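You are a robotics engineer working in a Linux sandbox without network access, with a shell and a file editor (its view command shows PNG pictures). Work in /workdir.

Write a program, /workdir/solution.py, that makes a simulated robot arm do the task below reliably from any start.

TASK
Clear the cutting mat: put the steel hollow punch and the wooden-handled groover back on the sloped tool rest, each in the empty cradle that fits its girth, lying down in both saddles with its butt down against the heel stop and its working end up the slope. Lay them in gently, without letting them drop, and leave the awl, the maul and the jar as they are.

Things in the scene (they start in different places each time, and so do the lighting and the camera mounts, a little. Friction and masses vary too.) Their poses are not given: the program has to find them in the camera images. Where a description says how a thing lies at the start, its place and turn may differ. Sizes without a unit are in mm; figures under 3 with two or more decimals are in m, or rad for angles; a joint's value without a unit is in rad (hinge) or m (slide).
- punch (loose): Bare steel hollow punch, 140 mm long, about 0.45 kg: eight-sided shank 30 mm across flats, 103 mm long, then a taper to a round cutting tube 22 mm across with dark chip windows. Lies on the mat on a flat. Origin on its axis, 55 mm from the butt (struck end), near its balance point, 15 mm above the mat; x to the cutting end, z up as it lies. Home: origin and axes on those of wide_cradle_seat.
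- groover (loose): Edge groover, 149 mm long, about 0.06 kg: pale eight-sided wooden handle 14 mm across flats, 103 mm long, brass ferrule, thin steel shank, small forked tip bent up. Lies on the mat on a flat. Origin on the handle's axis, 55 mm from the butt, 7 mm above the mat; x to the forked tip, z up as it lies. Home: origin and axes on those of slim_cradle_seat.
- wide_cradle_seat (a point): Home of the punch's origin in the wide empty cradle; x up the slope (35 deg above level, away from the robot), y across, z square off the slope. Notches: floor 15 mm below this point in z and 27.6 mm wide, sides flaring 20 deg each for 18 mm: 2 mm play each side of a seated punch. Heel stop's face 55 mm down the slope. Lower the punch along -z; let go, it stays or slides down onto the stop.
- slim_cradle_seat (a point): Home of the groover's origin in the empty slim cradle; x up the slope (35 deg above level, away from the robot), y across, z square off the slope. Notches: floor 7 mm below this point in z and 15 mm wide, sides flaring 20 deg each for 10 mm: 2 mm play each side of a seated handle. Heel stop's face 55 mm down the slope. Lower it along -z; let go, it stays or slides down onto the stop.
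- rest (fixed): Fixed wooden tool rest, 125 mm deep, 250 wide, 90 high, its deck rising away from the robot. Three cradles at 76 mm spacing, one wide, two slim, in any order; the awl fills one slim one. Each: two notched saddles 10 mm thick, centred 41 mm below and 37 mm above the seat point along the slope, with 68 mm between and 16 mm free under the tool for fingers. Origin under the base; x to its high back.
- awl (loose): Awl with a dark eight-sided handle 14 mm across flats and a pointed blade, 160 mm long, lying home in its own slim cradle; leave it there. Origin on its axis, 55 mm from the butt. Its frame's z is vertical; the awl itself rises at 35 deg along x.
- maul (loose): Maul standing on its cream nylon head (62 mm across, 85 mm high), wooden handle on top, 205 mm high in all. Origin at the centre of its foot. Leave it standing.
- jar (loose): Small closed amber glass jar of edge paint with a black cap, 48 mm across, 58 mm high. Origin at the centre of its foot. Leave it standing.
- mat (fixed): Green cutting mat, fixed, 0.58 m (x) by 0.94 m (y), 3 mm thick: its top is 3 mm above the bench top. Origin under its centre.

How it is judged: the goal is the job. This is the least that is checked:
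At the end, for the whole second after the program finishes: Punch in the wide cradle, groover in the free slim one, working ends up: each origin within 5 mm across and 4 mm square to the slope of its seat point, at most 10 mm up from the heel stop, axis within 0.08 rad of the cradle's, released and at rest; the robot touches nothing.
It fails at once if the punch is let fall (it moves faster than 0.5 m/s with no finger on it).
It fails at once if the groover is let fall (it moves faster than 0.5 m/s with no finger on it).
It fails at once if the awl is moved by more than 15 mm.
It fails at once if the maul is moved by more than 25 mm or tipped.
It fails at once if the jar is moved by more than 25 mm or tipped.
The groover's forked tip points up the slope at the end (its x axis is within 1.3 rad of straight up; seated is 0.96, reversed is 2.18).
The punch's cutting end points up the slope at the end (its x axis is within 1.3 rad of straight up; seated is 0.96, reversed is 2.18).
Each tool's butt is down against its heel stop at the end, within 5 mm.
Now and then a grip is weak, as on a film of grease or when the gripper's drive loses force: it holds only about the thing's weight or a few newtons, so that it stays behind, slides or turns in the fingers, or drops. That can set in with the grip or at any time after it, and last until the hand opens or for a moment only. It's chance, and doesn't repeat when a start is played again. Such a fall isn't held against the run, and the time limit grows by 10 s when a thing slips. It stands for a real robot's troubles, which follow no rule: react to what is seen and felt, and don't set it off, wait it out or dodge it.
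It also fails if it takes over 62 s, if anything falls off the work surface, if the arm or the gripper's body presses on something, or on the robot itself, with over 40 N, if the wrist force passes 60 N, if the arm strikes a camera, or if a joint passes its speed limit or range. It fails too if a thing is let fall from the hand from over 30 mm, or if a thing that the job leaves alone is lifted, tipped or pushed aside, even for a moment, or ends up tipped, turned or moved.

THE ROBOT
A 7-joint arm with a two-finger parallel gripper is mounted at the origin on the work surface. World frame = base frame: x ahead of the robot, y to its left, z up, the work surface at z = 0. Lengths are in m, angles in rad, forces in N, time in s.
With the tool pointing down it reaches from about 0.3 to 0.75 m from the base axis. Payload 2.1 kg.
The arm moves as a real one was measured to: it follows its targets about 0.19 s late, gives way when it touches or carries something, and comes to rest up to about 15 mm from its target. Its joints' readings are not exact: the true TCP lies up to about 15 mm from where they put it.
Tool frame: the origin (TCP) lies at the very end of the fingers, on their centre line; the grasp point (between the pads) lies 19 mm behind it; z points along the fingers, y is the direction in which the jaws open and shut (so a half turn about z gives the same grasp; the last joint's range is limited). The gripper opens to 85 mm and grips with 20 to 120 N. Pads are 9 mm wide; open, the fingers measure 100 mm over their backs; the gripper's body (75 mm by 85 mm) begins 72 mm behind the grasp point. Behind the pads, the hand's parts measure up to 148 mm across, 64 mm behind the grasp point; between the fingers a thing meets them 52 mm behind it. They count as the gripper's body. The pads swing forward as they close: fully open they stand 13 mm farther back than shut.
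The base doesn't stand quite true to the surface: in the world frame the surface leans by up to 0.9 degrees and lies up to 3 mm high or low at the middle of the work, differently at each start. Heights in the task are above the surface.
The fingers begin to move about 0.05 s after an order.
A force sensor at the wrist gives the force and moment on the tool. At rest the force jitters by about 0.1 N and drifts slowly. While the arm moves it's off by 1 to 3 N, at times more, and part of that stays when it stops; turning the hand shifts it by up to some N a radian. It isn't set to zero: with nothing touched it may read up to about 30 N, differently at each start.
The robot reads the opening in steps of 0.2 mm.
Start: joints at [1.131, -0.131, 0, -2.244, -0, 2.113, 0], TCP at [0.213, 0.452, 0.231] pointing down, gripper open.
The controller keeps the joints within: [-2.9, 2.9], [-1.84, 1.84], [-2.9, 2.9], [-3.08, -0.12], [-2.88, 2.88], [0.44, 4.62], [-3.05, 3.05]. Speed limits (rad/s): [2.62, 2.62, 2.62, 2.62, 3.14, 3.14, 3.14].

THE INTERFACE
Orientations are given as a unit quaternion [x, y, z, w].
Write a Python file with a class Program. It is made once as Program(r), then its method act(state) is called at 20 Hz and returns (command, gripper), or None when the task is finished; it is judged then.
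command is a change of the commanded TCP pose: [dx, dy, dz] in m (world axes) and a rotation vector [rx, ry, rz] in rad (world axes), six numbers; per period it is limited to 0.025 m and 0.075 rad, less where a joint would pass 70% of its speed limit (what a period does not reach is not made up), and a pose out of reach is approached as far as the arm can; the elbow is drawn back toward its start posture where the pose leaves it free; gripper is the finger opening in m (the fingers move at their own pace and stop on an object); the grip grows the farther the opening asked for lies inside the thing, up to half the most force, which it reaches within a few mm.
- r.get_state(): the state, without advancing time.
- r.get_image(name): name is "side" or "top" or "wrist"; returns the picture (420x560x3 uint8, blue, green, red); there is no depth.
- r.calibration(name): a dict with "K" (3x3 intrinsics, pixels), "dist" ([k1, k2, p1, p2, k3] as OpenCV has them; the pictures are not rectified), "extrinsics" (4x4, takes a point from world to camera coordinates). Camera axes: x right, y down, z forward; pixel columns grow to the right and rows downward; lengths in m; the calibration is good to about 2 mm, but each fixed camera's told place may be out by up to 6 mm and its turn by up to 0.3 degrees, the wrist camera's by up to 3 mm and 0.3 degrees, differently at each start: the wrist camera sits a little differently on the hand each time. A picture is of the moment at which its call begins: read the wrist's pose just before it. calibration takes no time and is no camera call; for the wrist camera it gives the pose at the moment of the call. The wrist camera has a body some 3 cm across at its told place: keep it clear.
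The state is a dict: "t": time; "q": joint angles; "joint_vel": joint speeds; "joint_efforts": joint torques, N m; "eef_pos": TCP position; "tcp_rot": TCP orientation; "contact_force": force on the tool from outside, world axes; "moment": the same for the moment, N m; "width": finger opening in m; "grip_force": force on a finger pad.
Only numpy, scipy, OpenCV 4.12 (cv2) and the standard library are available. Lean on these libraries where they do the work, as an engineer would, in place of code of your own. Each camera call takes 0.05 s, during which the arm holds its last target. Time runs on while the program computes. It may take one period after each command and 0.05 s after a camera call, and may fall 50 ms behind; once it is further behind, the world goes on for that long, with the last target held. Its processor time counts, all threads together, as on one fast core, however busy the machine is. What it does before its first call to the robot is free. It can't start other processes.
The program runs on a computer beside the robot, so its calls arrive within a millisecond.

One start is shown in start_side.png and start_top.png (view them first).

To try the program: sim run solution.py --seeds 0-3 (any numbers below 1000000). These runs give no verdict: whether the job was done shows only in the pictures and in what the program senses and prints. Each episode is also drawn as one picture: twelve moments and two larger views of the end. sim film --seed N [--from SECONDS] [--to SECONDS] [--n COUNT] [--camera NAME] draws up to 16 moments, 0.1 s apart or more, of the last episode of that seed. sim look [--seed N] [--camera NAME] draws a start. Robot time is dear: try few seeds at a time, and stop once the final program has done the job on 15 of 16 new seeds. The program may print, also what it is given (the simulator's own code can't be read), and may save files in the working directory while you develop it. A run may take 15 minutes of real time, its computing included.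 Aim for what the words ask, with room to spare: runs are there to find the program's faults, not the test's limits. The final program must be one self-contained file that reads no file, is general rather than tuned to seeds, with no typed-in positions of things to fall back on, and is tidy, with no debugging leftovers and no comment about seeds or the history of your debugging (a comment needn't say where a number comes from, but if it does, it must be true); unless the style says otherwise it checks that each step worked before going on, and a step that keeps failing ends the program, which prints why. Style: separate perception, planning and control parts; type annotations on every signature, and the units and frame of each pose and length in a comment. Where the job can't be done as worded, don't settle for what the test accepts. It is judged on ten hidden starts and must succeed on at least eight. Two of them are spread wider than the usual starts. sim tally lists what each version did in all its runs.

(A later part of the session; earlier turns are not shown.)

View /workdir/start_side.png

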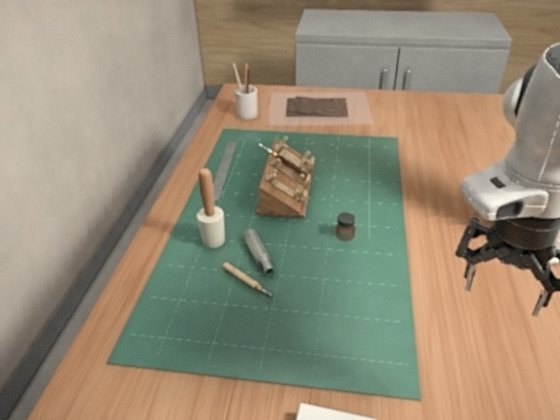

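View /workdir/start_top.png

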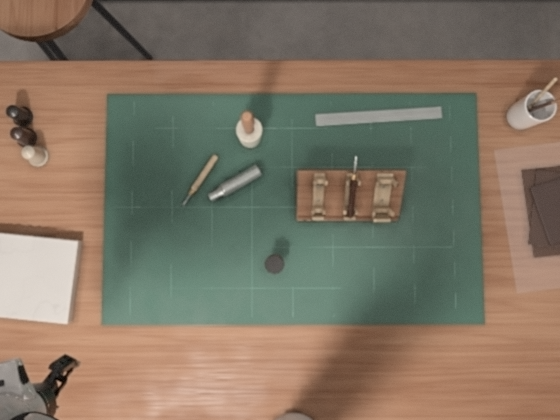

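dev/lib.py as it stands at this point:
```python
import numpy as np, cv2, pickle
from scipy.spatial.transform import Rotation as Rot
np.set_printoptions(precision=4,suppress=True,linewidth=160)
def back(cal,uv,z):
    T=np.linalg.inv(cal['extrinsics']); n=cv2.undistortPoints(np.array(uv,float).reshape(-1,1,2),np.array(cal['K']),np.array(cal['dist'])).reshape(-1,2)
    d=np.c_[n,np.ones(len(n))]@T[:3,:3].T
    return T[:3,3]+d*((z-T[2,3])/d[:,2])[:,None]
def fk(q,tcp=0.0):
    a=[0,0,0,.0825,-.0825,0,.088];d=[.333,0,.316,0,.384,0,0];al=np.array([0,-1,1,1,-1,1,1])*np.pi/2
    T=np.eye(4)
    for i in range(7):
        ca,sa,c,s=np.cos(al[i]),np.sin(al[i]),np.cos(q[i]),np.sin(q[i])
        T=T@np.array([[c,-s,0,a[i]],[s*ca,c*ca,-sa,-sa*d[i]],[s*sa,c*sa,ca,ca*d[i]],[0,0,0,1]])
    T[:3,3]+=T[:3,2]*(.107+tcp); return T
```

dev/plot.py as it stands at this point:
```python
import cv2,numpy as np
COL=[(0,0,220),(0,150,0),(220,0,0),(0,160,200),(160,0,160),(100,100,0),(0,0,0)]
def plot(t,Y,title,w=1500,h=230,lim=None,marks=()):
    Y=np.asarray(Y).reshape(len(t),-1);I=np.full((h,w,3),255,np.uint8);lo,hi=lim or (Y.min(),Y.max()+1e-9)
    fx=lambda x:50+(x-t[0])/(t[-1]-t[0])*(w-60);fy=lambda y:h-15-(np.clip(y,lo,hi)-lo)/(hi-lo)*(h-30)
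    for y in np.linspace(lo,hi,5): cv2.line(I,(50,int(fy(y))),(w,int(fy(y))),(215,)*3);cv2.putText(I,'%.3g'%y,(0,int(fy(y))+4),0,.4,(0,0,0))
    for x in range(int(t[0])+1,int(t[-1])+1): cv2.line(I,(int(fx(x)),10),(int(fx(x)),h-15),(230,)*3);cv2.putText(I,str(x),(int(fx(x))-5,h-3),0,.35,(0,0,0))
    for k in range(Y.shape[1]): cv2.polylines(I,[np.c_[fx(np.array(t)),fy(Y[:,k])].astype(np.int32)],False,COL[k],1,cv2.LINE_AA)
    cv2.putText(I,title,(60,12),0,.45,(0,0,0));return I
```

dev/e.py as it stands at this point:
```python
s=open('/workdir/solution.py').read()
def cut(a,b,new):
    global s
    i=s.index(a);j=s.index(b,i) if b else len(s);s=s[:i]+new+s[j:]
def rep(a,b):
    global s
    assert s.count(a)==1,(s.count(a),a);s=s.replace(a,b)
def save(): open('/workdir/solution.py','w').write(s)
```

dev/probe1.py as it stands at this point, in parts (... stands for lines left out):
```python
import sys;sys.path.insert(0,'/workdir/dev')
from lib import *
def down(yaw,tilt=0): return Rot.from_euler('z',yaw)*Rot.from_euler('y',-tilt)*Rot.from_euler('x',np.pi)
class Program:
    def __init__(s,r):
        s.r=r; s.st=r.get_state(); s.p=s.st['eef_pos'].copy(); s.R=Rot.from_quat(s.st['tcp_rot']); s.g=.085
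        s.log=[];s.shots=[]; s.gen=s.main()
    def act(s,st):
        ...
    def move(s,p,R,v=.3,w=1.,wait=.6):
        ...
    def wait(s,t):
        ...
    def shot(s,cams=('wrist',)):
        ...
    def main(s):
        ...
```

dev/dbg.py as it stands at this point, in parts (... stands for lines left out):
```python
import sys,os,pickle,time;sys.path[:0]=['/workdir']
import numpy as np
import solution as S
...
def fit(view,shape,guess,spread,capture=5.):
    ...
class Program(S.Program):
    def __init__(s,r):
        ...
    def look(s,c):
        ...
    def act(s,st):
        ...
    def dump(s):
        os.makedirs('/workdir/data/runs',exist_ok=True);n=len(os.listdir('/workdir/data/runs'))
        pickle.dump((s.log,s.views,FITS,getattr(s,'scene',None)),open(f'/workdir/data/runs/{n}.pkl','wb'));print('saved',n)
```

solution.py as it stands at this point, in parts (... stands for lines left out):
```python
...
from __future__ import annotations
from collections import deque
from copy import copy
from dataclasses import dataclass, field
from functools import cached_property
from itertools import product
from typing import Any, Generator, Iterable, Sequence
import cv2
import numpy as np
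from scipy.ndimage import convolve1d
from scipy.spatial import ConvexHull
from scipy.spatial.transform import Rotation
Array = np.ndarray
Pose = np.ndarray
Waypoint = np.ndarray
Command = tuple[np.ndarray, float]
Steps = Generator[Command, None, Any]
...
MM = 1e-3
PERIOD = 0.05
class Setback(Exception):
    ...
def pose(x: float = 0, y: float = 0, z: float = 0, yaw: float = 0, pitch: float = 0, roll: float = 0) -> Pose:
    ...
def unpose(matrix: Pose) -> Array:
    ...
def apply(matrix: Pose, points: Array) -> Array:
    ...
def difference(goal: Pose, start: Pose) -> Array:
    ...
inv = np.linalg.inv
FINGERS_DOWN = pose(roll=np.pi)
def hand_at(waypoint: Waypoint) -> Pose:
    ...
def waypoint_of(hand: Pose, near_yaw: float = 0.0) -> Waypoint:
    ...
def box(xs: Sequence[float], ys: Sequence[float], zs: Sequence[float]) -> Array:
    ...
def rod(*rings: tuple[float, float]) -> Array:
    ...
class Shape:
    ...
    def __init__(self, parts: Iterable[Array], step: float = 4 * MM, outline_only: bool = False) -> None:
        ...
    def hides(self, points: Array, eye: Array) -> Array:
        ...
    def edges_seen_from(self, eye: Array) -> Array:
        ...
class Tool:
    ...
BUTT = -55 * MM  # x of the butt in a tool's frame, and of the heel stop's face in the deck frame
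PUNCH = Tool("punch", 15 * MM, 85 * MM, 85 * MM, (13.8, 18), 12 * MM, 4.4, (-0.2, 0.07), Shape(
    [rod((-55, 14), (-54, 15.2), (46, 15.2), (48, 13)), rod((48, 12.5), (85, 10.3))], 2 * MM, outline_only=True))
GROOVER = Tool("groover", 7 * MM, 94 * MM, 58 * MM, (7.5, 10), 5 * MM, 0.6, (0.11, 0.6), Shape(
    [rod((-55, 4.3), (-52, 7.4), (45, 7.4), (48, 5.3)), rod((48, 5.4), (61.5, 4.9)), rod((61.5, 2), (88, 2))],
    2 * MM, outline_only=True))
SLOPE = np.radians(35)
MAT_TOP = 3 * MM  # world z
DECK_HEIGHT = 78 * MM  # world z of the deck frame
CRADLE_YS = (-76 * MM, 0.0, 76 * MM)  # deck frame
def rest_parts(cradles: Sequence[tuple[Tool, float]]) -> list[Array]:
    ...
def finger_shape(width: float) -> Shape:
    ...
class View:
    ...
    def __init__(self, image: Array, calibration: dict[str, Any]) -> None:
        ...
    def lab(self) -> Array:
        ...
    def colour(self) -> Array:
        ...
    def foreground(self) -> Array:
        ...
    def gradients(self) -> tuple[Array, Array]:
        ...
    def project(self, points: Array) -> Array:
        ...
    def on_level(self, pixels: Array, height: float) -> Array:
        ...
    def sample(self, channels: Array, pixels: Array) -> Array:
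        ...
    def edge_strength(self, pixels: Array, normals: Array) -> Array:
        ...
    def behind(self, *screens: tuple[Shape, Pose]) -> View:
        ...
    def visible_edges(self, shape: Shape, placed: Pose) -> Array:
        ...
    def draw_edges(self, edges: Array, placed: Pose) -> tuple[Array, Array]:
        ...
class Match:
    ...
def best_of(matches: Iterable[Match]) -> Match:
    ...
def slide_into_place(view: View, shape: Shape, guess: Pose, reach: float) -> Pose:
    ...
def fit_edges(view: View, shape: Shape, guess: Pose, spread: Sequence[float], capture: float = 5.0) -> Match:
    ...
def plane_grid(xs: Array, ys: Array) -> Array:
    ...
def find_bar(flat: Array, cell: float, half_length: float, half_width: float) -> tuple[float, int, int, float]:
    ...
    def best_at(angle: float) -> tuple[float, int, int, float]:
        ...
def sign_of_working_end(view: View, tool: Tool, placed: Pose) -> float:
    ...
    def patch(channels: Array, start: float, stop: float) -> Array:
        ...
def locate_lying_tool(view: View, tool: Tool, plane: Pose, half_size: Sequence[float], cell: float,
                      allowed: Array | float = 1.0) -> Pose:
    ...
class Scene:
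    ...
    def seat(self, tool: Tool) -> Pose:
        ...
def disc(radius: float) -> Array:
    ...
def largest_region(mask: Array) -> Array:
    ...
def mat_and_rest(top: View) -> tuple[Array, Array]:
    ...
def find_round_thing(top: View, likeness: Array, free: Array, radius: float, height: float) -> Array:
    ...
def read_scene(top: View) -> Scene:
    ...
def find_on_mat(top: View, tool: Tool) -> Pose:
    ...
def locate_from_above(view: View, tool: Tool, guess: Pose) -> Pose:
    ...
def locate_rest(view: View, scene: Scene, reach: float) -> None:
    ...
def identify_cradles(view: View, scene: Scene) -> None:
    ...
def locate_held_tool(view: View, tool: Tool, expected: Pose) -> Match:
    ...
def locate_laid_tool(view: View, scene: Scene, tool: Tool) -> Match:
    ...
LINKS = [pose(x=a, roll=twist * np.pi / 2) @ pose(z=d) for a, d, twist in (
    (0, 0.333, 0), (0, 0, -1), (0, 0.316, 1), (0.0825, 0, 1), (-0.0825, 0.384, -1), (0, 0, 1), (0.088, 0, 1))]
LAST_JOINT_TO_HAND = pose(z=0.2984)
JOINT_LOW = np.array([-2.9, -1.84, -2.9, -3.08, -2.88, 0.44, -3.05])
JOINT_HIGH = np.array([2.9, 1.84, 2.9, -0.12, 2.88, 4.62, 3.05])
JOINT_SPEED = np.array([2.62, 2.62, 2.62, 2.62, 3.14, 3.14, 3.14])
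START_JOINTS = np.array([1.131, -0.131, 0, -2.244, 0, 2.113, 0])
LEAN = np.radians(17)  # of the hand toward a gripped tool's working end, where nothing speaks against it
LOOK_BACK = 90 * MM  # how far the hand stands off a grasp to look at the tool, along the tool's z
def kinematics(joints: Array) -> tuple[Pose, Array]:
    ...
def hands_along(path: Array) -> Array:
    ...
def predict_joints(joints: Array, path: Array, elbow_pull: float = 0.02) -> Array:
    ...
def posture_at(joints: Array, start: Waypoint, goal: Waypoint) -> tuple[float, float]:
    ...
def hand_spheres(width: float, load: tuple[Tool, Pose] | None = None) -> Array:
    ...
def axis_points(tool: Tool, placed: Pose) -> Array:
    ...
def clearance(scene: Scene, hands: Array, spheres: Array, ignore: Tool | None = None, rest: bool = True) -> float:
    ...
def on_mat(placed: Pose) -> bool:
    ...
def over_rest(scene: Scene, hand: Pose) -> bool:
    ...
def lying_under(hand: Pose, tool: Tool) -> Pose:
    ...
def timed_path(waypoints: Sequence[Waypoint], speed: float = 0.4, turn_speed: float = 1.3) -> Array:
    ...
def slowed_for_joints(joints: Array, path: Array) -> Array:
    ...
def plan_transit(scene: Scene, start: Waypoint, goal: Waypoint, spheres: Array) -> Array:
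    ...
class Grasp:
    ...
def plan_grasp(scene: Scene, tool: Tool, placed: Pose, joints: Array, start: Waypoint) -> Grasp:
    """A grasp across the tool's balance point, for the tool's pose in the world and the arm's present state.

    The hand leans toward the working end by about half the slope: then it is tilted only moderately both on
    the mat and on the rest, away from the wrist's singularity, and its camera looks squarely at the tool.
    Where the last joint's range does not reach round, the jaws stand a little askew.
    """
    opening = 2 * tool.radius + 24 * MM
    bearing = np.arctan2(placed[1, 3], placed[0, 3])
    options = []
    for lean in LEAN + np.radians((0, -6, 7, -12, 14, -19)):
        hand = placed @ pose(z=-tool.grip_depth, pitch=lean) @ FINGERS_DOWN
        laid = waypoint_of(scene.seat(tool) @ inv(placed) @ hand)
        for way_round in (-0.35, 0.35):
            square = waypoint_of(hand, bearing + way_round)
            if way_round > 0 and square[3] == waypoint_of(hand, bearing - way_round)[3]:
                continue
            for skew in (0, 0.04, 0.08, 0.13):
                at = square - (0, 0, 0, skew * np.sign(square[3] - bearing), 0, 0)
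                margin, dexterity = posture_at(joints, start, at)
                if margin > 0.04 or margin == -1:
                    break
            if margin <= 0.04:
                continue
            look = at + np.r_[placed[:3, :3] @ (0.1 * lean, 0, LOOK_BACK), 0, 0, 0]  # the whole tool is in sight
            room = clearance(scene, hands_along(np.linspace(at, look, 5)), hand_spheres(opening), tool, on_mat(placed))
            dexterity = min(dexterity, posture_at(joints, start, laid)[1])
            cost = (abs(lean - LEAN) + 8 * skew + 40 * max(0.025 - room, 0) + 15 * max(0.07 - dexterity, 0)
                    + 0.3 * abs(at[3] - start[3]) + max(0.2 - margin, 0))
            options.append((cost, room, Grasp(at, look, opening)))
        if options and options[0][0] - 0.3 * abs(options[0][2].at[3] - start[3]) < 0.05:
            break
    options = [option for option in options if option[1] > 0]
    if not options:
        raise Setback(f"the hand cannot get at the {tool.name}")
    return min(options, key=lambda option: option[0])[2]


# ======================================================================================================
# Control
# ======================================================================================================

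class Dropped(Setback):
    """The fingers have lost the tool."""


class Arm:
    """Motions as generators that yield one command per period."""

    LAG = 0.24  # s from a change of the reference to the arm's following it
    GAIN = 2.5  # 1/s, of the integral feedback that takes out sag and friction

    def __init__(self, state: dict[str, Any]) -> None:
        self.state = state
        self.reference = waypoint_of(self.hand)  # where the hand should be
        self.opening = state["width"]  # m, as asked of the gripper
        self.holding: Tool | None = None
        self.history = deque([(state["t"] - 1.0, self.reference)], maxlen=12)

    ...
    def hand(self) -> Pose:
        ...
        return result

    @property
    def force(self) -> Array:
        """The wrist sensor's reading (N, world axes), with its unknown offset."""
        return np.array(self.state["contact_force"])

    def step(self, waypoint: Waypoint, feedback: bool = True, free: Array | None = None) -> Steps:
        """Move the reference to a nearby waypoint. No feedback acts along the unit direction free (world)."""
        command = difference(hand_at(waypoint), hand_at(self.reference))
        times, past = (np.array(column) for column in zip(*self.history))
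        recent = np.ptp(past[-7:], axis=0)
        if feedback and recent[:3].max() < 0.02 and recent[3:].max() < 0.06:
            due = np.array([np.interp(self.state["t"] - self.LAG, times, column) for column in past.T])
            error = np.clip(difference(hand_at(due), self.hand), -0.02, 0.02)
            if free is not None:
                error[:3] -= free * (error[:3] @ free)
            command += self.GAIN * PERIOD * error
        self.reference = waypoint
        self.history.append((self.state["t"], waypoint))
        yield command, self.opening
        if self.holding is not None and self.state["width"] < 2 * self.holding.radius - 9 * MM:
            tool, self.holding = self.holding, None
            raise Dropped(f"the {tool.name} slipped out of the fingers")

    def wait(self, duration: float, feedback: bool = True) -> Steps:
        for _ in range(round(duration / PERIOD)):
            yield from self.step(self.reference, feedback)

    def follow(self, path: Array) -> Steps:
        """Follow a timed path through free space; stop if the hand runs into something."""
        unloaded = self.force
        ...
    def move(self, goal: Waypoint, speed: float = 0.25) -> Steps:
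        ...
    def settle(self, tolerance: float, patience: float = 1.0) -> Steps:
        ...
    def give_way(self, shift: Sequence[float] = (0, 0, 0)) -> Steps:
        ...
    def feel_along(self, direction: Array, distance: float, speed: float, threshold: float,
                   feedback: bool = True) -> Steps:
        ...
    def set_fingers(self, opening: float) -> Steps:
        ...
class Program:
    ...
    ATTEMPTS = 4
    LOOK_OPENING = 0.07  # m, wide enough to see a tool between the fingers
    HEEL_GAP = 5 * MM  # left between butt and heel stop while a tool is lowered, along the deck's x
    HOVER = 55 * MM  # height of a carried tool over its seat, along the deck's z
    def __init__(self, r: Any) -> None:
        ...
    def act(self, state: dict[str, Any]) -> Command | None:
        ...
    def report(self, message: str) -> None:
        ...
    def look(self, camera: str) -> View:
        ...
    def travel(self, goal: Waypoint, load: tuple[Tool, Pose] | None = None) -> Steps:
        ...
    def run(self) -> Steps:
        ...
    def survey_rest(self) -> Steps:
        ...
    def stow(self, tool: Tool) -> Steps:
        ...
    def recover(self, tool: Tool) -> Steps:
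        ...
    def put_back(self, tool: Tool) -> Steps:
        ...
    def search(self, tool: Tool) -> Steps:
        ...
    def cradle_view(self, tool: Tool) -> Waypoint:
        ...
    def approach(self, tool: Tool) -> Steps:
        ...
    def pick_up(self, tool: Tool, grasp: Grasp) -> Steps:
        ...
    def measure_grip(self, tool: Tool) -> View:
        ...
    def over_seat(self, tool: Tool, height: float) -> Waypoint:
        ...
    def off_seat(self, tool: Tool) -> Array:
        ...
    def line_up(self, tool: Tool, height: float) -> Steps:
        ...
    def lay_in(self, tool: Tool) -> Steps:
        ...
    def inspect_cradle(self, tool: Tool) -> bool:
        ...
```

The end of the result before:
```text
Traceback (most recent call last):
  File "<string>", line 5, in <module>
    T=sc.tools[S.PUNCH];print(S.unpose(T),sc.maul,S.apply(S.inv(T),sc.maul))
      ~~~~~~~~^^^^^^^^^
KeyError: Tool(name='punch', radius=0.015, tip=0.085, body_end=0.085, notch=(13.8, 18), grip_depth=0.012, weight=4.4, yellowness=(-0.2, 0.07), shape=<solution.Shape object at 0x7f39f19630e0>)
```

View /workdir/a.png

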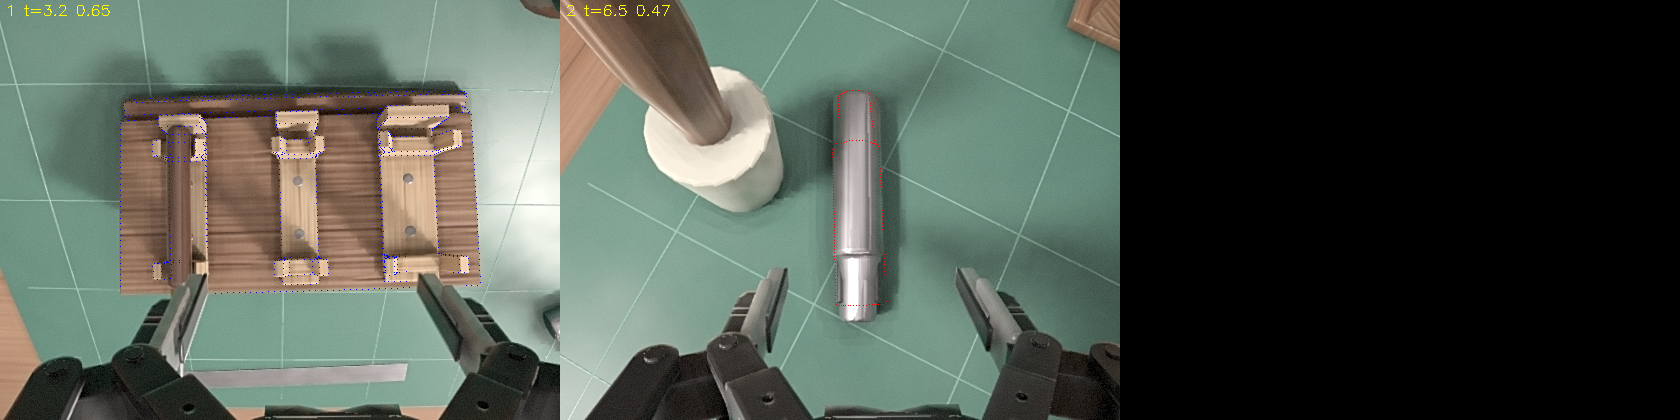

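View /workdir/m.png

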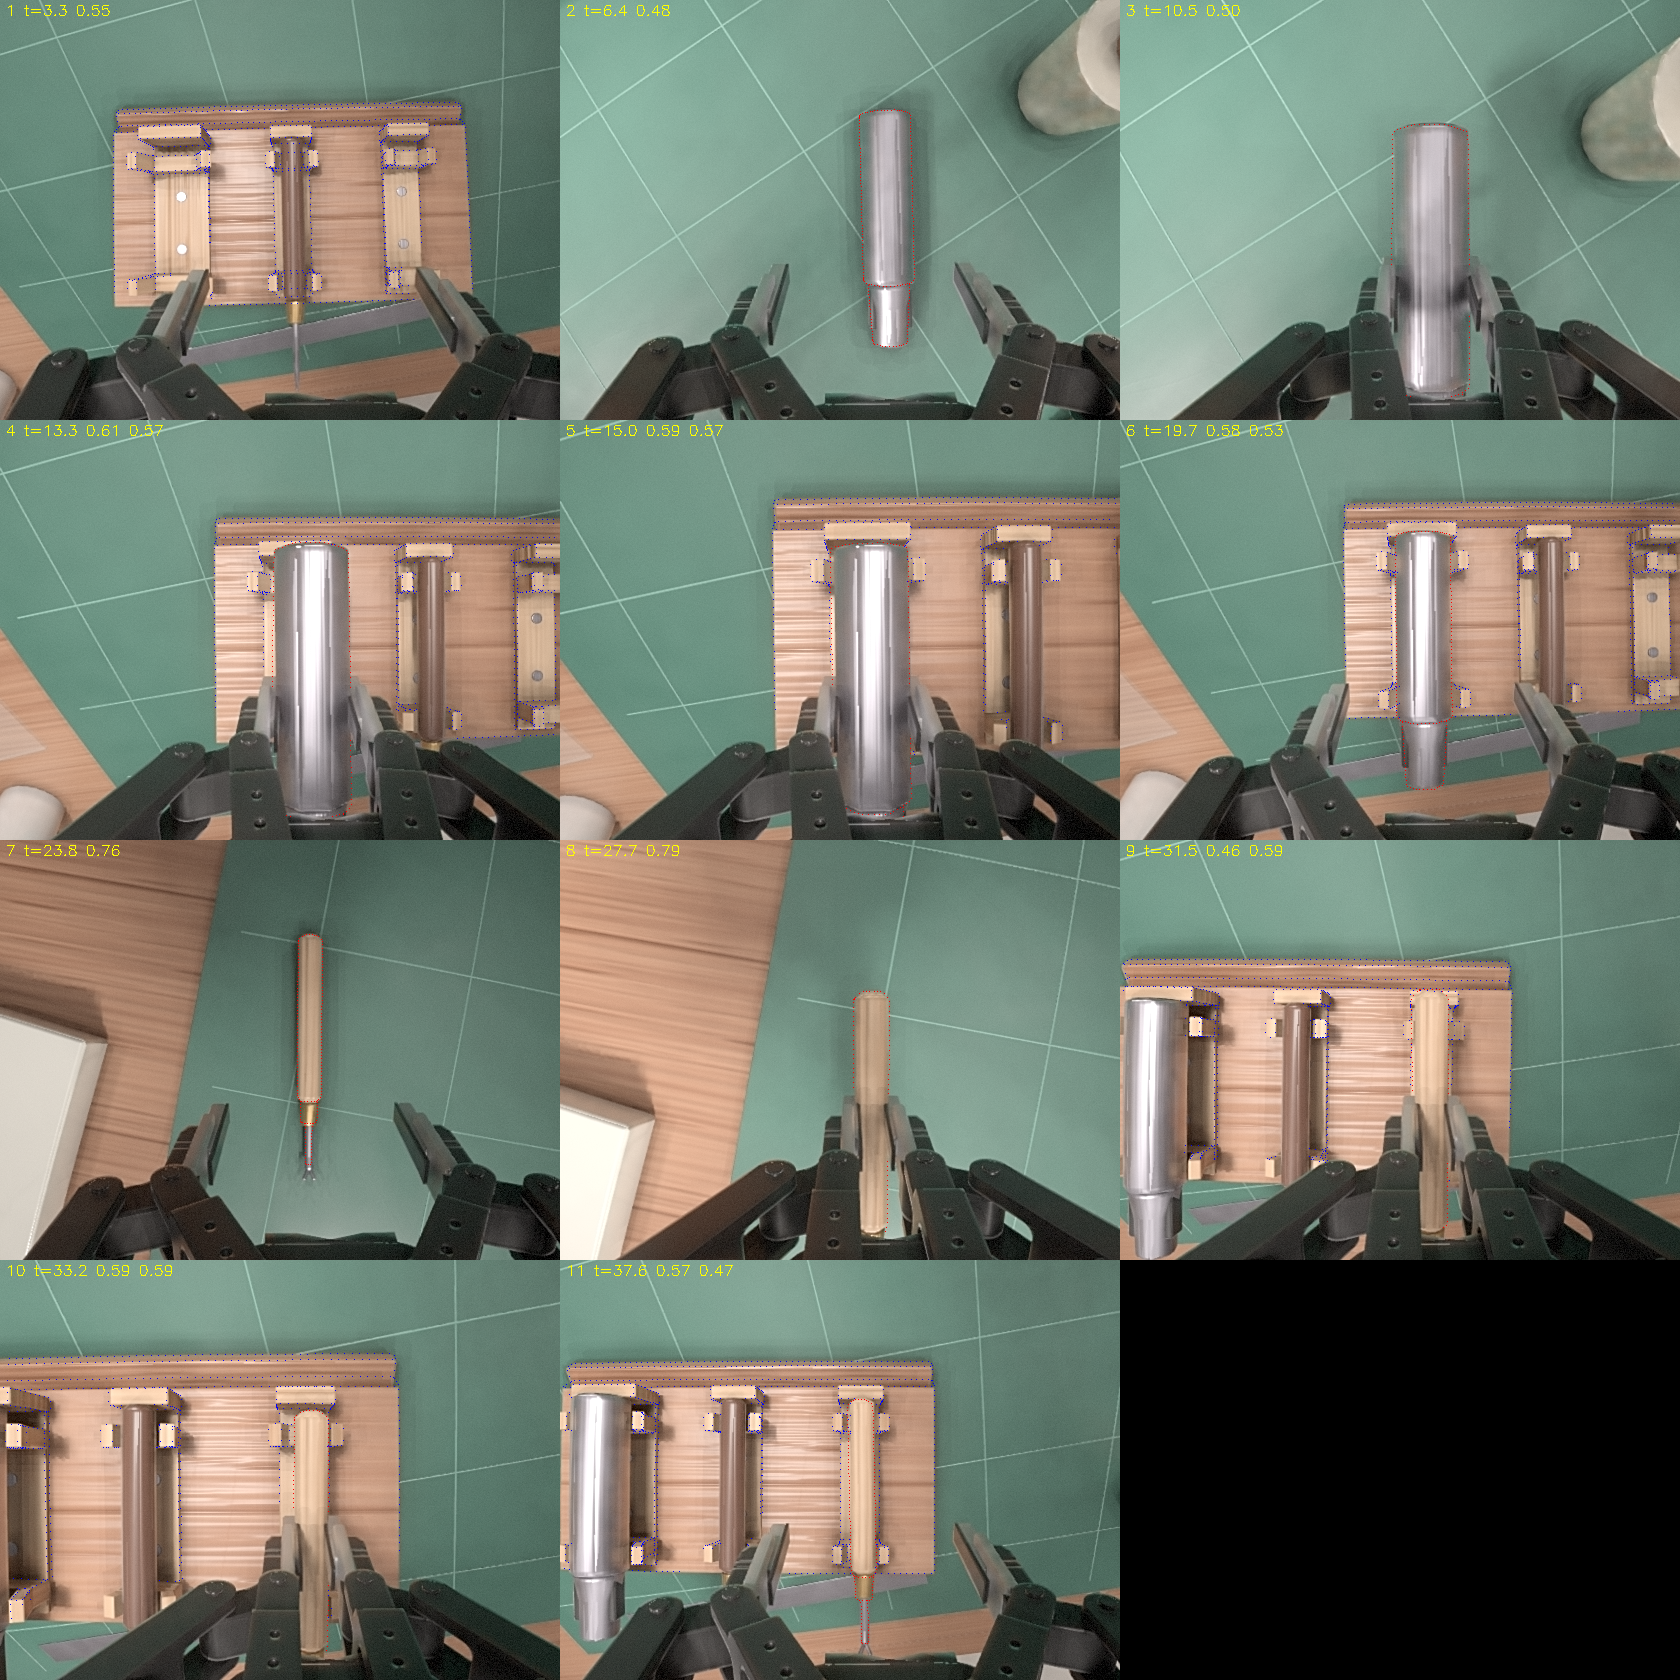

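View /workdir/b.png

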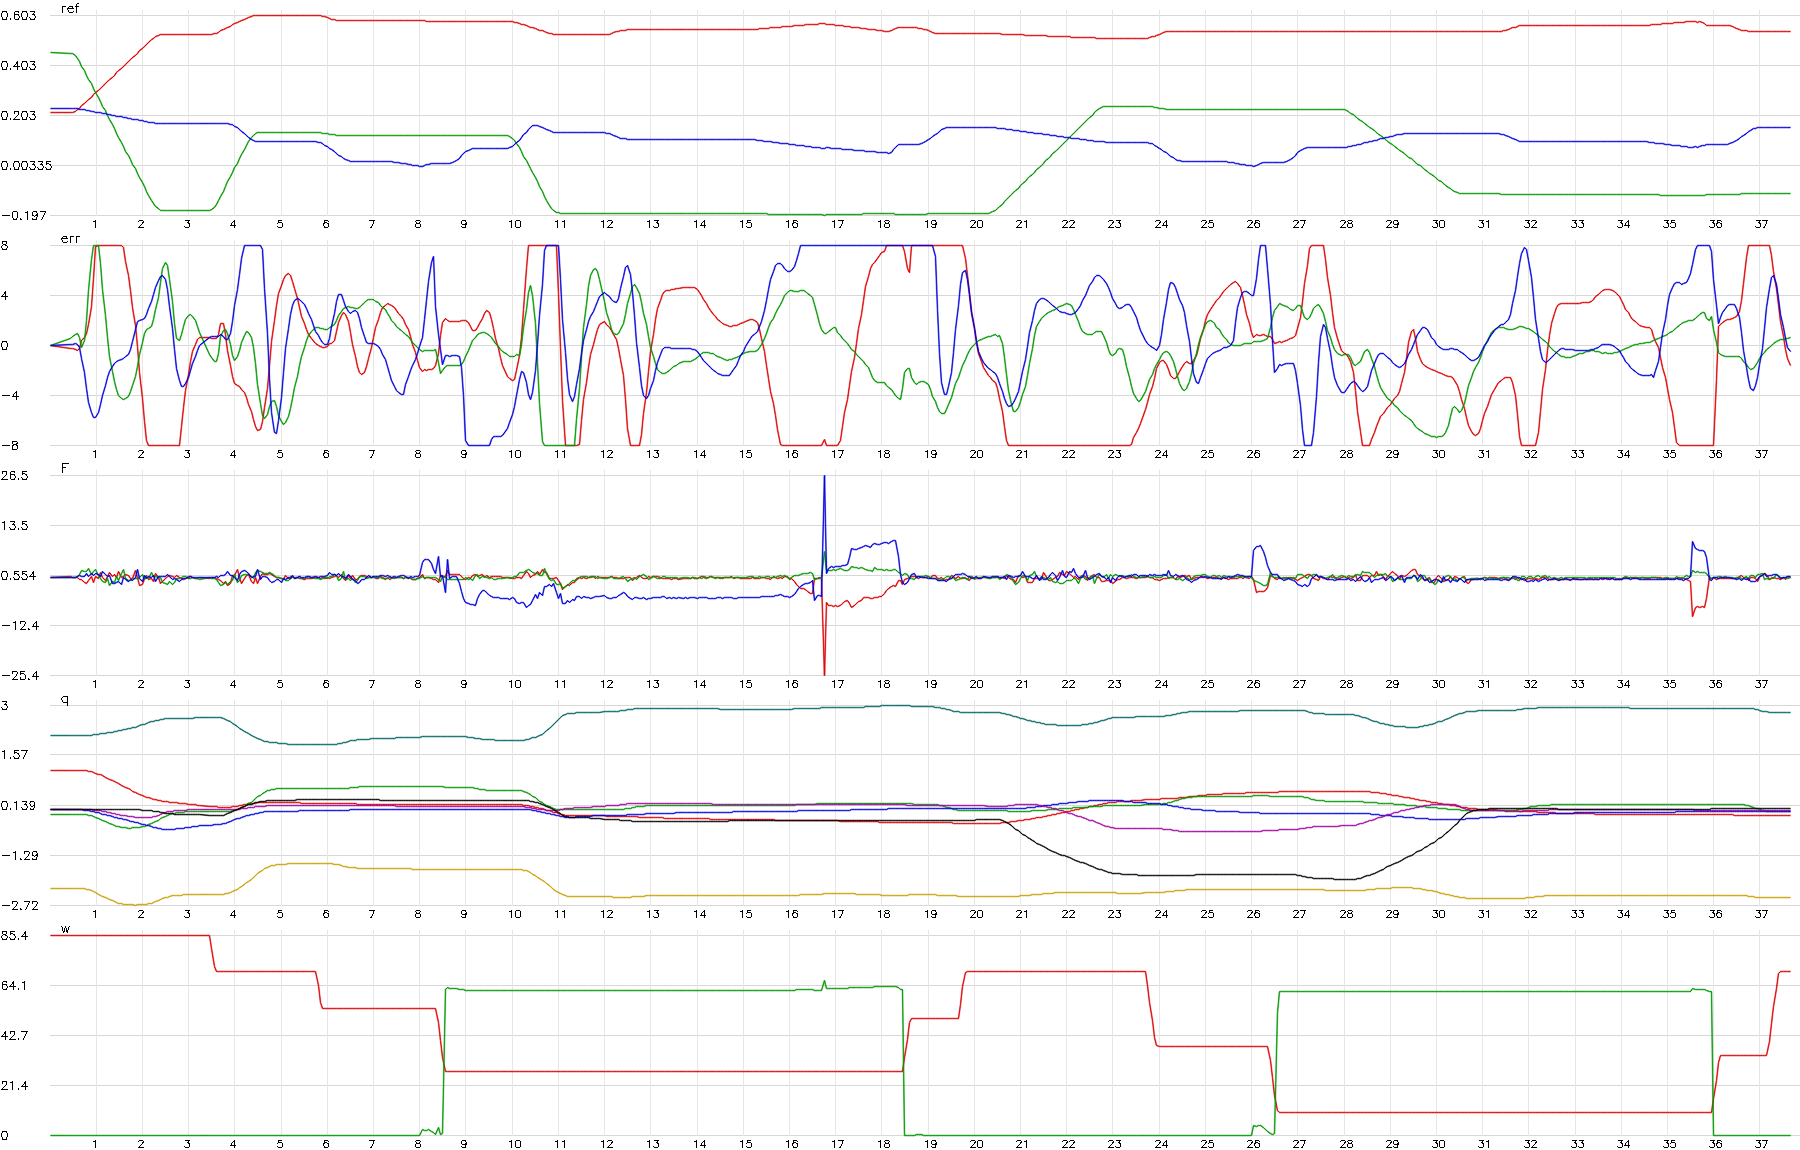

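```bash
cd /workdir; cat > dev/sysid.py <<'E'
import sys;sys.path[:0]=['dev','.']
from lib import *
import solution as S
def hand(st):
    H=S.pose(*st['eef_pos']);H[:3,:3]=Rot.from_quat(st['tcp_rot']).as_matrix();return H
for n in sys.argv[1:]:
  log=pickle.load(open(f'data/runs/{n}.pkl','rb'))[0][:-1]
  C=hand(log[0][0]);E=[];J=[];cm=[]
  t=np.array([l[0]['t'] for l in log]);qd=np.array([l[0]['joint_vel'] for l in log]);q=np.array([l[0]['q'] for l in log]);F=np.array([l[0]['contact_force'] for l in log]);g=np.array([l[0]['grip_force'] for l in log])
  for st,ref,o in log:
    E.append(S.difference(C,hand(st)));J.append(S.kinematics(st['q'])[1]);cm.append(o[0])
    C=C.copy();C[:3,3]+=o[0][:3];C[:3,:3]=cv2.Rodrigues(o[0][3:])[0]@C[:3,:3]
  E=np.array(E);J=np.array(J);qdd=np.gradient(qd,t,axis=0);cm=np.array(cm)
  ok=(np.linalg.norm(F-F[0],axis=1)<3.5)&(g<1)&(np.r_[np.diff(t),1]<.06)
  W=np.array([1,1,1,.3,.3,.3])
  sg=np.tanh(qd/.01)
  A=np.concatenate([J*qd[:,None],J*sg[:,None],J*qdd[:,None],J],axis=2)
  x=np.linalg.lstsq((A*W[:,None])[ok].reshape(-1,28),(E*W)[ok].ravel(),rcond=None)[0]
  r=E-A@x;print(n,'res',np.std(r[ok],axis=0)*1e3);print(x.reshape(4,7)*[[1],[1e3],[1],[1e3]])
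E
python3 dev/sysid.py 1 3 4 5
python3 -c "
import sys;sys.path[:0]=['dev','.']
from lib import *;import solution as S
log,views,fits,sc=pickle.load(open('data/runs/2.pkl','rb'))
v=S.View(*views[2][2:]);T=S.find_on_mat(S.View(*views[0][2:]),S.PUNCH);print(S.unpose(T),sc.maul,S.apply(S.inv(T),sc.maul),S.unpose(fits[-1][2]),S.unpose(fits[-1][3].placed))
y=v.colour[...,2];cv2.imwrite('a.png',np.hstack([v.foreground*255,np.clip((.07-y)/.04+.5,0,1)*255]))"
```

View /workdir/a.png

```text
1 res [5.0156 3.9765 4.1302 8.9545 9.6633 9.2551]
[[ 0.1681  0.237   0.1572  0.2278  0.1709  0.2079  0.194 ]
 [ 3.633   1.7879  4.1027  2.9705 10.3341  9.0808 12.7713]
 [ 0.0123  0.0217  0.0146  0.0173  0.0046  0.0146  0.0089]
 [-6.2091 -9.1317  4.845  -4.7651  5.0106 -1.4579 -8.3456]]
3 res [4.7872 3.2683 4.3409 7.8983 8.7717 8.5135]
[[ 0.1641  0.2151  0.1599  0.2128  0.1935  0.1895  0.1969]
 [ 3.8301  8.2134  4.3451  9.3321  8.2071 14.6301 14.8708]
 [ 0.0073  0.0199  0.0175  0.0164  0.0073  0.0137  0.0101]
 [-1.9536 -7.3638  0.6113 -1.3693 -1.7284 -1.8746 -0.8226]]
4 res [4.6399 3.9335 4.2761 8.3358 8.9476 9.1024]
[[ 0.1659  0.2189  0.1682  0.2228  0.1812  0.207   0.1798]
 [ 2.9851  5.8011  2.494   5.801  10.2778 12.5828 17.7641]
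 [ 0.0063  0.0197  0.017   0.016   0.0048  0.0142  0.0082]
 [ 3.7409 -9.0229 -5.6246 -5.8046 -5.6001  0.4588  0.0188]]
5 res [5.0025 3.4952 4.3038 7.8752 9.8164 9.182 ]
[[ 0.1637  0.2248  0.1801  0.221   0.1837  0.2096  0.1957]
 [ 3.5151  2.5758  2.7257  5.0929 10.1664  8.8258 14.979 ]
 [ 0.0073  0.021   0.0186  0.0164  0.0063  0.0131  0.0117]
 [-5.8421 -7.9118  4.8585 -3.1094  2.2081 -1.6035 -3.9643]]
[0.6819 0.1163 0.018  2.0344 0.     0.    ] [0.7627 0.1455 0.055 ] [-0.0101 -0.0853  0.037 ] [ 0.6807  0.1347  0.018  -1.0872  0.      0.    ] [ 0.6797  0.1344  0.014  -1.0683  0.0004  0.    ]
[ WARN:0@0.484] global loadsave.cpp:1063 imwrite_ Unsupported depth image for selected encoder is fallbacked to CV_8U.
```

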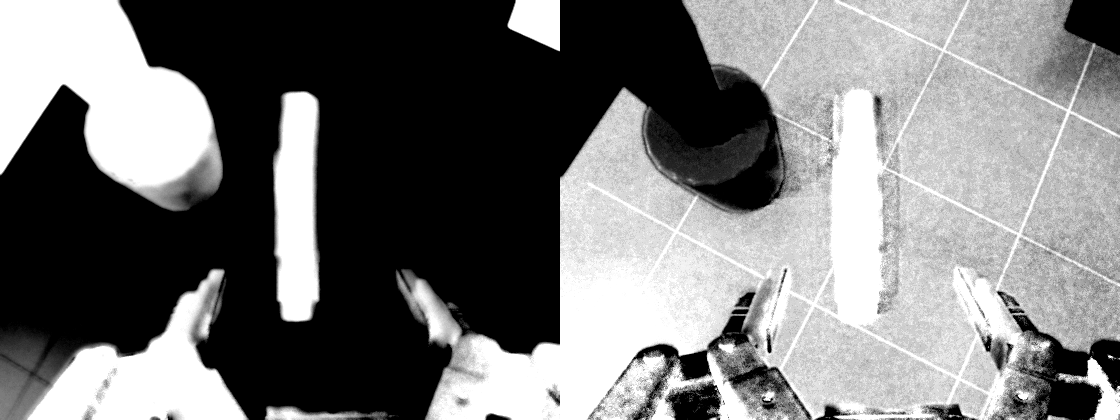

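```bash
cd /workdir; cat > dev/desc.py <<'E'
import sys;sys.path[:0]=['dev','.']
from lib import *;from plot import *
import solution as S
rows=[]
for n in sys.argv[1:]:
  log,views,fits,sc=pickle.load(open(f'data/runs/{n}.pkl','rb'))
  t=np.array([l[0]['t'] for l in log]);m=np.array([l[0]['eef_pos'] for l in log]);c=np.array([l[1][:3] for l in log]);F=np.array([l[0]['contact_force'] for l in log]);g=np.array([l[0]['grip_force'] for l in log])
  R=sc.deck[:3,:3];ends=[i for i in range(1,len(g)) if g[i-1]>30>g[i]];im=[]
  cd=np.array([np.interp(t-.24,t,c[:,i]) for i in range(3)]).T
  for e in (ends*2)[:2]:
    k=(t>t[e]-6.5)&(t<t[e]+.5)
    im.append(np.vstack([plot(t[k],np.c_[(m[k]-m[e-3])@R,((cd[k]-m[e-3])@R)]*1e3,n+' pos xyz=rgb, ref=ymc',900,230,(-10,30)),plot(t[k],(F[k]-F[k][20])@R,'F',900,120,(-5,15))]))
  if im: rows.append(np.hstack(im))
cv2.imwrite('p.png',np.vstack(rows))
E
python3 dev/desc.py 3 4 5
```

View /workdir/p.png

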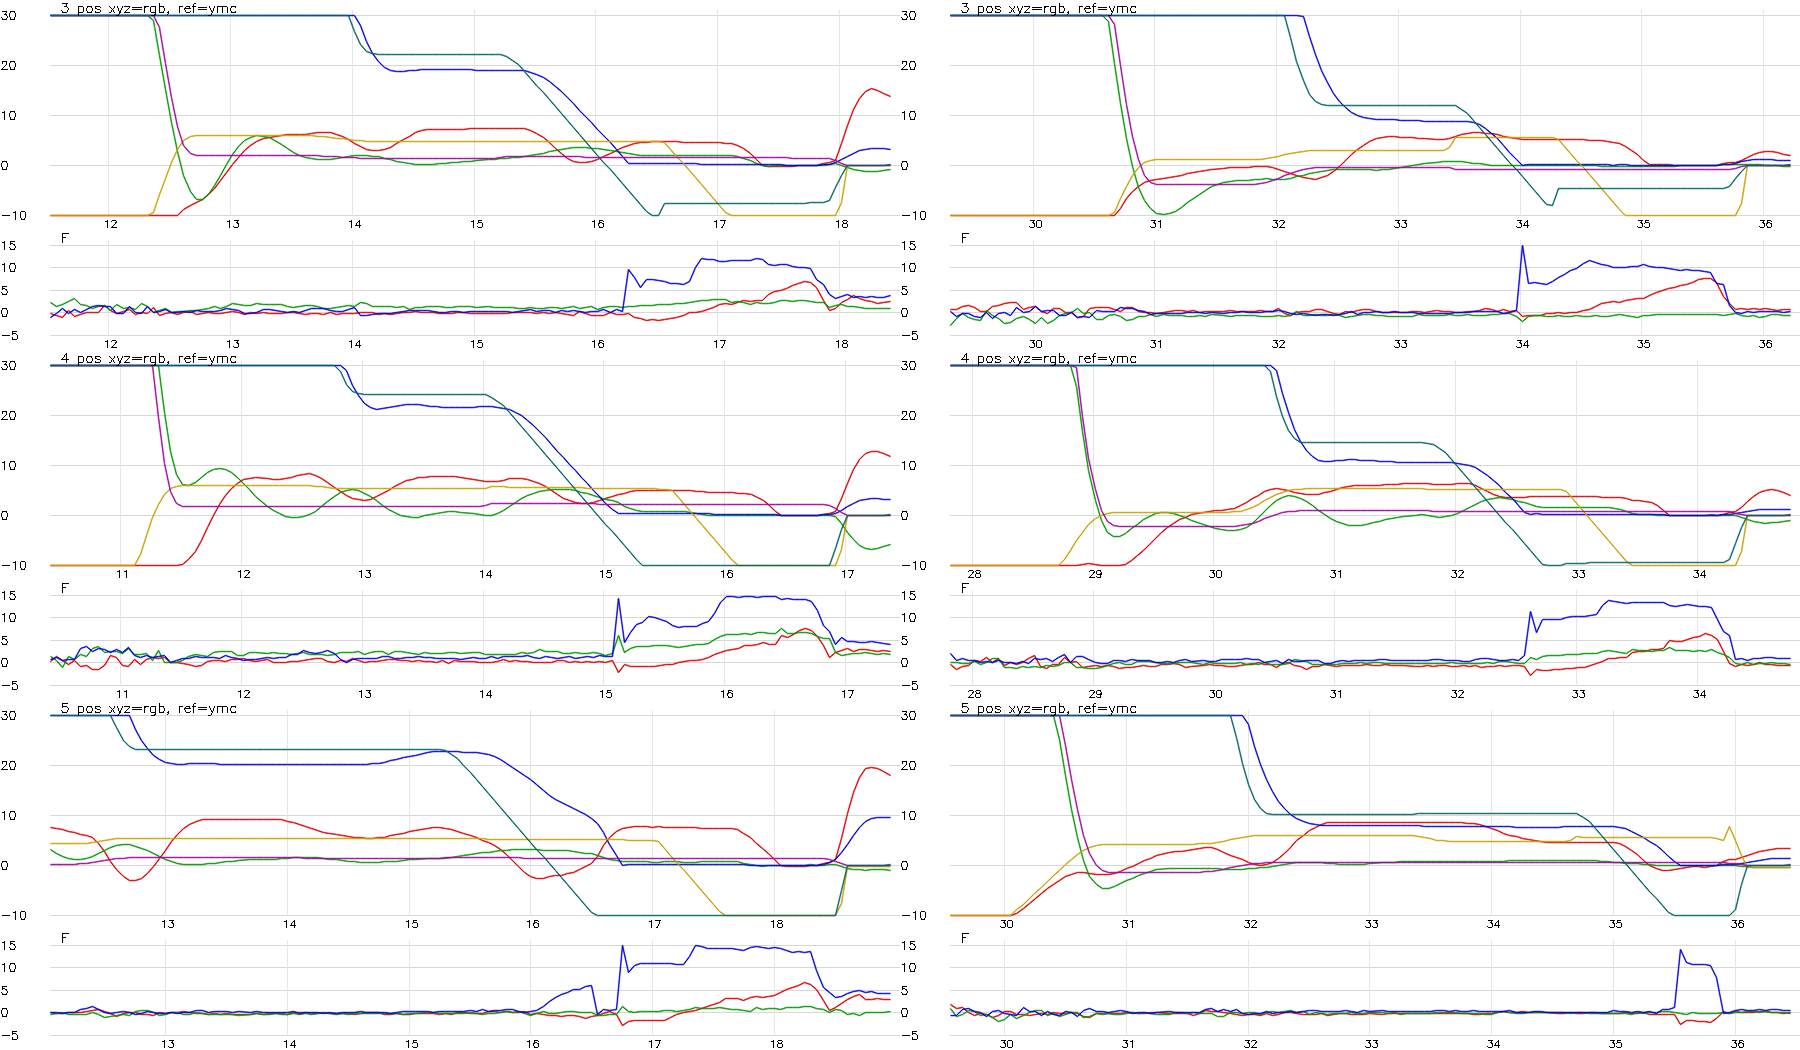

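```bash
cd /workdir; cat > dev/plant.py <<'E'
import sys;sys.path[:0]=['/workdir/dev','/workdir']
from lib import *
import solution as S
mass=np.array([4.97,.65,3.23,3.59,1.23,1.67,1.9]);com=np.array([[0,0,-.05],[0,-.03,0],[.027,.039,-.067],[-.053,.104,.027],[-.012,.041,-.038],[.06,-.014,-.01],[0,0,.13]]);ine=[.02,.015,.03,.025,.025,.004,.008]
def MJ(q):
    f=np.eye(4);F=[]
    for L,c,s in zip(S.LINKS,np.cos(q),np.sin(q)):
        f=f@L@np.array([[c,-s,0,0],[s,c,0,0],[0,0,1,0],[0,0,0,1]]);F.append(f)
    F=np.array(F);z=F[:,:3,2];o=F[:,:3,3];M=np.zeros((7,7))
    C=np.einsum('nij,nj->ni',F[:,:3,:3],com)+o;tri=np.tril(np.ones((7,7)))[:,:,None]
    Jv=np.cross(z[None],C[:,None]-o[None])*tri;Jw=z[None]*tri
    M=np.einsum('n,nia,nja->ij',mass,Jv,Jv)+np.einsum('n,nia,nja->ij',np.array(ine),Jw,Jw)
    return M,np.vstack([np.cross(z,o[6]+z[6]*.107-o).T,z.T])
P0=dict(delay=.06,arm=.15,kx=1,dx=1,kq=1,dq=1,pull=.02,f1=.6,f2=.8,f3=.6,f4=.8,f5=.4,f6=.3,f7=.3,v0=.01,tau=.03)
class Plant:
    def __init__(s,q,p): s.q=q.copy();s.qc=q.copy();s.qf=q.copy();s.v=np.zeros(7);s.p=p;s.t=0;s.h=[(-1,q.copy()),(0,q.copy())];s.C=S.kinematics(q)[0];s.load=0
    def step(s,c,dur=.05):
        p=s.p;s.C=s.C.copy();s.C[:3,3]+=c[:3];s.C[:3,:3]=cv2.Rodrigues(np.array(c[3:]))[0]@s.C[:3,:3]
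        H,J=S.kinematics(s.qc);pull=p['pull']*(S.START_JOINTS-s.qc)
        s.h.append((s.t+1e-6,s.qc));s.qc=s.qc+pull+J.T@np.linalg.solve(J@J.T+1e-5*np.eye(6),S.difference(s.C,H)-J@pull);s.h.append((s.t+.05,s.qc));s.h=s.h[-12:]
        M,Jf=MJ(s.q);M=M+p['arm']*np.eye(7)
        K=np.diag([40,30,50,25,35,25,10.])*p['kq']+Jf.T*np.array([400,400,400,15,15,15])*p['kx']@Jf;D=np.diag([4,6,5,5,3,2,1.])*p['dq']+Jf.T*np.array([37,37,37,2,2,2])*p['dx']@Jf
        f=np.array([p[f'f{i}'] for i in range(1,8)]);n=max(1,round(dur/.0125));dt=dur/n;T=np.array([a for a,_ in s.h]);Q=np.array([b for _,b in s.h])
        for i in range(n):
            s.t+=dt;k=np.clip(np.searchsorted(T,s.t-p['delay']),1,len(T)-1);u=np.clip((s.t-p['delay']-T[k-1])/(T[k]-T[k-1]+1e-12),0,1)
            s.qf+=(Q[k-1]+u*(Q[k]-Q[k-1])-s.qf)*dt/(dt+p['tau']);b=M@s.v+dt*(K@(s.qf-s.q)-J[2]*s.load);v=s.v
            for _ in range(4): v=np.linalg.solve(M+dt*D+dt*dt*K+np.diag(dt*f/np.sqrt(v*v+p['v0']**2)),b)
            s.v=v;s.q=s.q+dt*v
    def state(s):
        H=S.kinematics(s.q)[0];return dict(t=s.t,q=s.q.copy(),joint_vel=s.v.copy(),eef_pos=H[:3,3],tcp_rot=Rot.from_matrix(H[:3,:3]).as_quat(),contact_force=np.zeros(3),width=.03,grip_force=60)
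def replay(log,p):
    P=Plant(log[0][0]['q'],p);E=[]
    for a,b in zip(log[:-1],log[1:]):
        d=b[0]['t']-a[0]['t']
        if d>.051: P.step(np.zeros(6),d-.05)
        P.step(a[2][0]);E.append(np.r_[S.difference(S.kinematics(P.q)[0],S.kinematics(b[0]['q'])[0])*[1,1,1,.3,.3,.3],.03*(P.q-b[0]['q'])[:1]])
    return np.array(E)*1e3
def load(n):
    log=pickle.load(open(f'/workdir/data/runs/{n}.pkl','rb'))[0];return log[:next((i for i,l in enumerate(log) if l[0]['grip_force']>.5),len(log)-1)-2]
def res(x): return np.concatenate([replay(l,dict(zip(P0,np.exp(x)))).ravel() for l in LOGS])
if __name__=='__main__':
    from scipy.optimize import least_squares
    from multiprocessing import Pool
    LOGS=[load(n) for n in (1,2,3,4,5)];x0=np.log(list(P0.values()));print(np.std(res(x0)))
    with Pool(4) as pool:
        def jac(x):
            r=pool.map(res,[x]+list(x+.02*np.eye(len(x))));return (np.array(r[1:])-r[0]).T/.02
        s=least_squares(res,x0,jac,max_nfev=20,loss='soft_l1',bounds=(x0-3,x0+2))
    p=dict(zip(P0,np.exp(s.x).round(4).tolist()));print(p,np.std(s.fun.reshape(-1,7),axis=0));pickle.dump(p,open('data/plant.pkl','wb'))
E
time OMP_NUM_THREADS=1 python3 dev/plant.py
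```

```text
4.255078989323412
{'delay': 0.0381, 'arm': 0.0322, 'kx': 1.0506, 'dx': 0.9549, 'kq': 1.015, 'dq': 1.1354, 'pull': 0.1478, 'f1': 0.3783, 'f2': 0.3111, 'f3': 0.4651, 'f4': 1.2131, 'f5': 0.9691, 'f6': 0.6941, 'f7': 0.4353, 'v0': 0.004, 'tau': 0.0392} [1.7022 1.7908 2.3055 2.4113 1.0112 1.2608 4.6023]

real	0m49.569s
user	2m25.543s
sys	0m0.132s
```

```bash
cd /workdir; cat > dev/ed.py <<'E'
from e import *
cut('    LAG = 0.24','    def __init__(self, state','''    LAG = 0.24  # s from a change of the reference to the arm's following it
    GAINS = (0.8, 3.5, 0.1)  # feedback against sag and friction: proportional, integral (1/s), derivative (s)

''')
rep('''        self.history = deque''','''        self.integral = np.zeros(6)  # m and rad, world axes, like the next two
        self.error = np.zeros(6)
        self.trim = np.zeros(6)  # what the feedback adds to the reference
        self.history = deque''')
cut('    def step(self, waypoint','        self.reference = waypoint\n        self.history','''    def step(self, waypoint: Waypoint, feedback: bool = True, free: Array | None = None) -> Steps:
        """Move the reference to a nearby waypoint. No feedback acts along the unit direction free (world).

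        Feedback acts only on slow motion; otherwise its trim is kept as it is.
        """
        times, past = (np.array(column) for column in zip(*self.history))
        due = np.array([np.interp(self.state["t"] - self.LAG, times, column) for column in past.T])
        error = np.clip(difference(hand_at(due), self.hand), -0.03, 0.03)
        proportional, integral, derivative = self.GAINS
        slope = (error - self.error) / max(self.state["t"] - times[-1], PERIOD)
        change = proportional * (error - self.error) + integral * PERIOD * error + derivative * (slope - self.slope)
        self.error, self.slope = error, slope
        recent = np.ptp(past[-7:], axis=0)
        if not feedback or recent[:3].max() > 0.02 or recent[3:].max() > 0.06:
            change[:] = 0
        elif free is not None:
            change[:3] -= free * (change[:3] @ free)
        self.trim += change
        command = difference(hand_at(waypoint), hand_at(self.reference)) + change
''')
rep('''        self.integral = np.zeros(6)  # m and rad, world axes, like the next two
        self.error = np.zeros(6)
''','''        self.error, self.slope = np.zeros(6), np.zeros(6)  # tracking error (m and rad, world axes) and its rate
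''')
save()
E
cp solution.py dev/sol_v1.py; python3 dev/ed.py
cat > dev/tune.py <<'E'
from plant import *
from multiprocessing import Pool
p=pickle.load(open('data/plant.pkl','rb'));p['pull']=.03
def trial(a):
    gains,speed,seed=a;rng=np.random.default_rng(seed);pp=dict(p)
    for i in range(1,8): pp[f'f{i}']*=rng.uniform(.7,1.6)
    pp['delay']+=rng.uniform(0,.02)
    P=Plant(S.START_JOINTS,pp);P.load=4.4*(seed%2);S.Arm.GAINS=gains;arm=S.Arm(P.state())
    deck=S.pose(rng.uniform(.52,.62),rng.uniform(-.28,-.06),.09,rng.uniform(-.25,.25),-S.SLOPE);at=lambda h:S.waypoint_of(deck@S.pose(z=h,pitch=S.LEAN)@S.FINGERS_DOWN)
    def run(g):
        E=[]
        for c,_ in g: P.step(c);arm.state=P.state();E.append(S.apply(S.inv(deck),arm.hand[:3,3]))
        return np.array(E)
    run(arm.move(np.array([.55,.2,.1,rng.uniform(-1,2),.3,0]),.4));run(arm.move(at(.055),.4));t0=P.t;run(arm.settle(.01,.6));run(arm.move(at(.02),.12));e=run(arm.settle(.0015,.8))[-1];t1=P.t
    E=run(arm.feel_along(-deck[:3,2],.02,speed,5));E=E[E[:,2]>0]
    return [t1-t0,*np.abs(e[:2])*1e3,*np.abs(E[:,:2]).max(0)*1e3,P.t-t1]
if __name__=='__main__':
  with Pool(4) as pool:
    for g in [(0,2.5,0),(.5,3,0),(.8,3.5,.1),(1.2,4,.15),(1.2,6,.15),(1.8,6,.2),(1.8,8,.25),(2.5,10,.3)]:
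      for sp in (.028,.018):
        r=np.array(pool.map(trial,[(g,sp,s) for s in range(16)]));print(g,sp,r.mean(0).round(2),r.max(0).round(2))
E
OMP_NUM_THREADS=1 python3 dev/tune.py
```

```text
(0, 2.5, 0) 0.028 [2.39 3.44 2.56 3.69 2.51 1.07] [2.45 4.21 4.97 4.91 4.94 1.15]
(0, 2.5, 0) 0.018 [2.39 3.44 2.56 3.69 2.48 1.49] [2.45 4.21 4.97 5.02 4.94 1.6 ]
(0.5, 3, 0) 0.028 [2.38 2.69 0.65 3.85 1.65 1.17] [2.45 4.25 1.67 5.57 2.72 1.2 ]
(0.5, 3, 0) 0.018 [2.38 2.69 0.65 3.36 1.36 1.64] [2.45 4.25 1.67 4.99 2.03 1.7 ]
(0.8, 3.5, 0.1) 0.028 [1.99 1.04 0.72 1.25 1.24 1.1 ] [2.45 2.03 1.63 2.71 2.19 1.15]
(0.8, 3.5, 0.1) 0.018 [1.99 1.04 0.72 1.15 1.19 1.55] [2.45 2.03 1.63 2.48 2.22 1.65]
(1.2, 4, 0.15) 0.028 [2.19 1.18 1.07 2.54 3.99 1.16] [2.45 3.37 4.   5.66 9.69 1.2 ]
(1.2, 4, 0.15) 0.018 [2.19 1.18 1.07 2.69 4.14 1.62] [ 2.45  3.37  4.    6.43 10.06  1.7 ]
(1.2, 6, 0.15) 0.028 [2.36 1.57 1.21 3.49 4.14 1.17] [ 2.45  3.94  4.32  6.56 10.82  1.25]
(1.2, 6, 0.15) 0.018 [2.36 1.57 1.21 3.37 4.09 1.65] [ 2.45  3.94  4.32  6.1  10.36  1.8 ]
(1.8, 6, 0.2) 0.028 [ 2.4  10.19 13.29 37.04 47.57  1.13] [ 2.45 47.49 78.57 85.86 77.37  1.75]
(1.8, 6, 0.2) 0.018 [ 2.4  10.19 13.29 49.85 52.08  1.65] [  2.45  47.49  78.57 108.11  80.29   2.75]
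(1.8, 8, 0.25) 0.028 [  2.43  32.5   37.62 194.83 125.66   0.98] [   2.45  107.91  221.44 1158.7   684.86    1.75]
(1.8, 8, 0.25) 0.018 [  2.43  32.5   37.62 287.07 193.37   1.24] [   2.45  107.91  221.44 1017.43  903.47    2.75]
multiprocessing.pool.RemoteTraceback: 
"""
Traceback (most recent call last):
  File "/workdir/dev/tune.py", line 16, in trial
    return [t1-t0,*np.abs(e[:2])*1e3,*np.abs(E[:,:2]).max(0)*1e3,P.t-t1]
                                      ~~~~~~~~~~~~~~~~~~~^^^
ValueError: zero-size array to reduction operation maximum which has no identity
"""

The above exception was the direct cause of the following exception:

Traceback (most recent call last):
  File "/workdir/dev/tune.py", line 21, in <module>
    r=np.array(pool.map(trial,[(g,sp,s) for s in range(16)]));print(g,sp,r.mean(0).round(2),r.max(0).round(2))
               ~~~~~~~~^^^^^^^^^^^^^^^^^^^^^^^^^^^^^^^^^^^^^
ValueError: zero-size array to reduction operation maximum which has no identity
```

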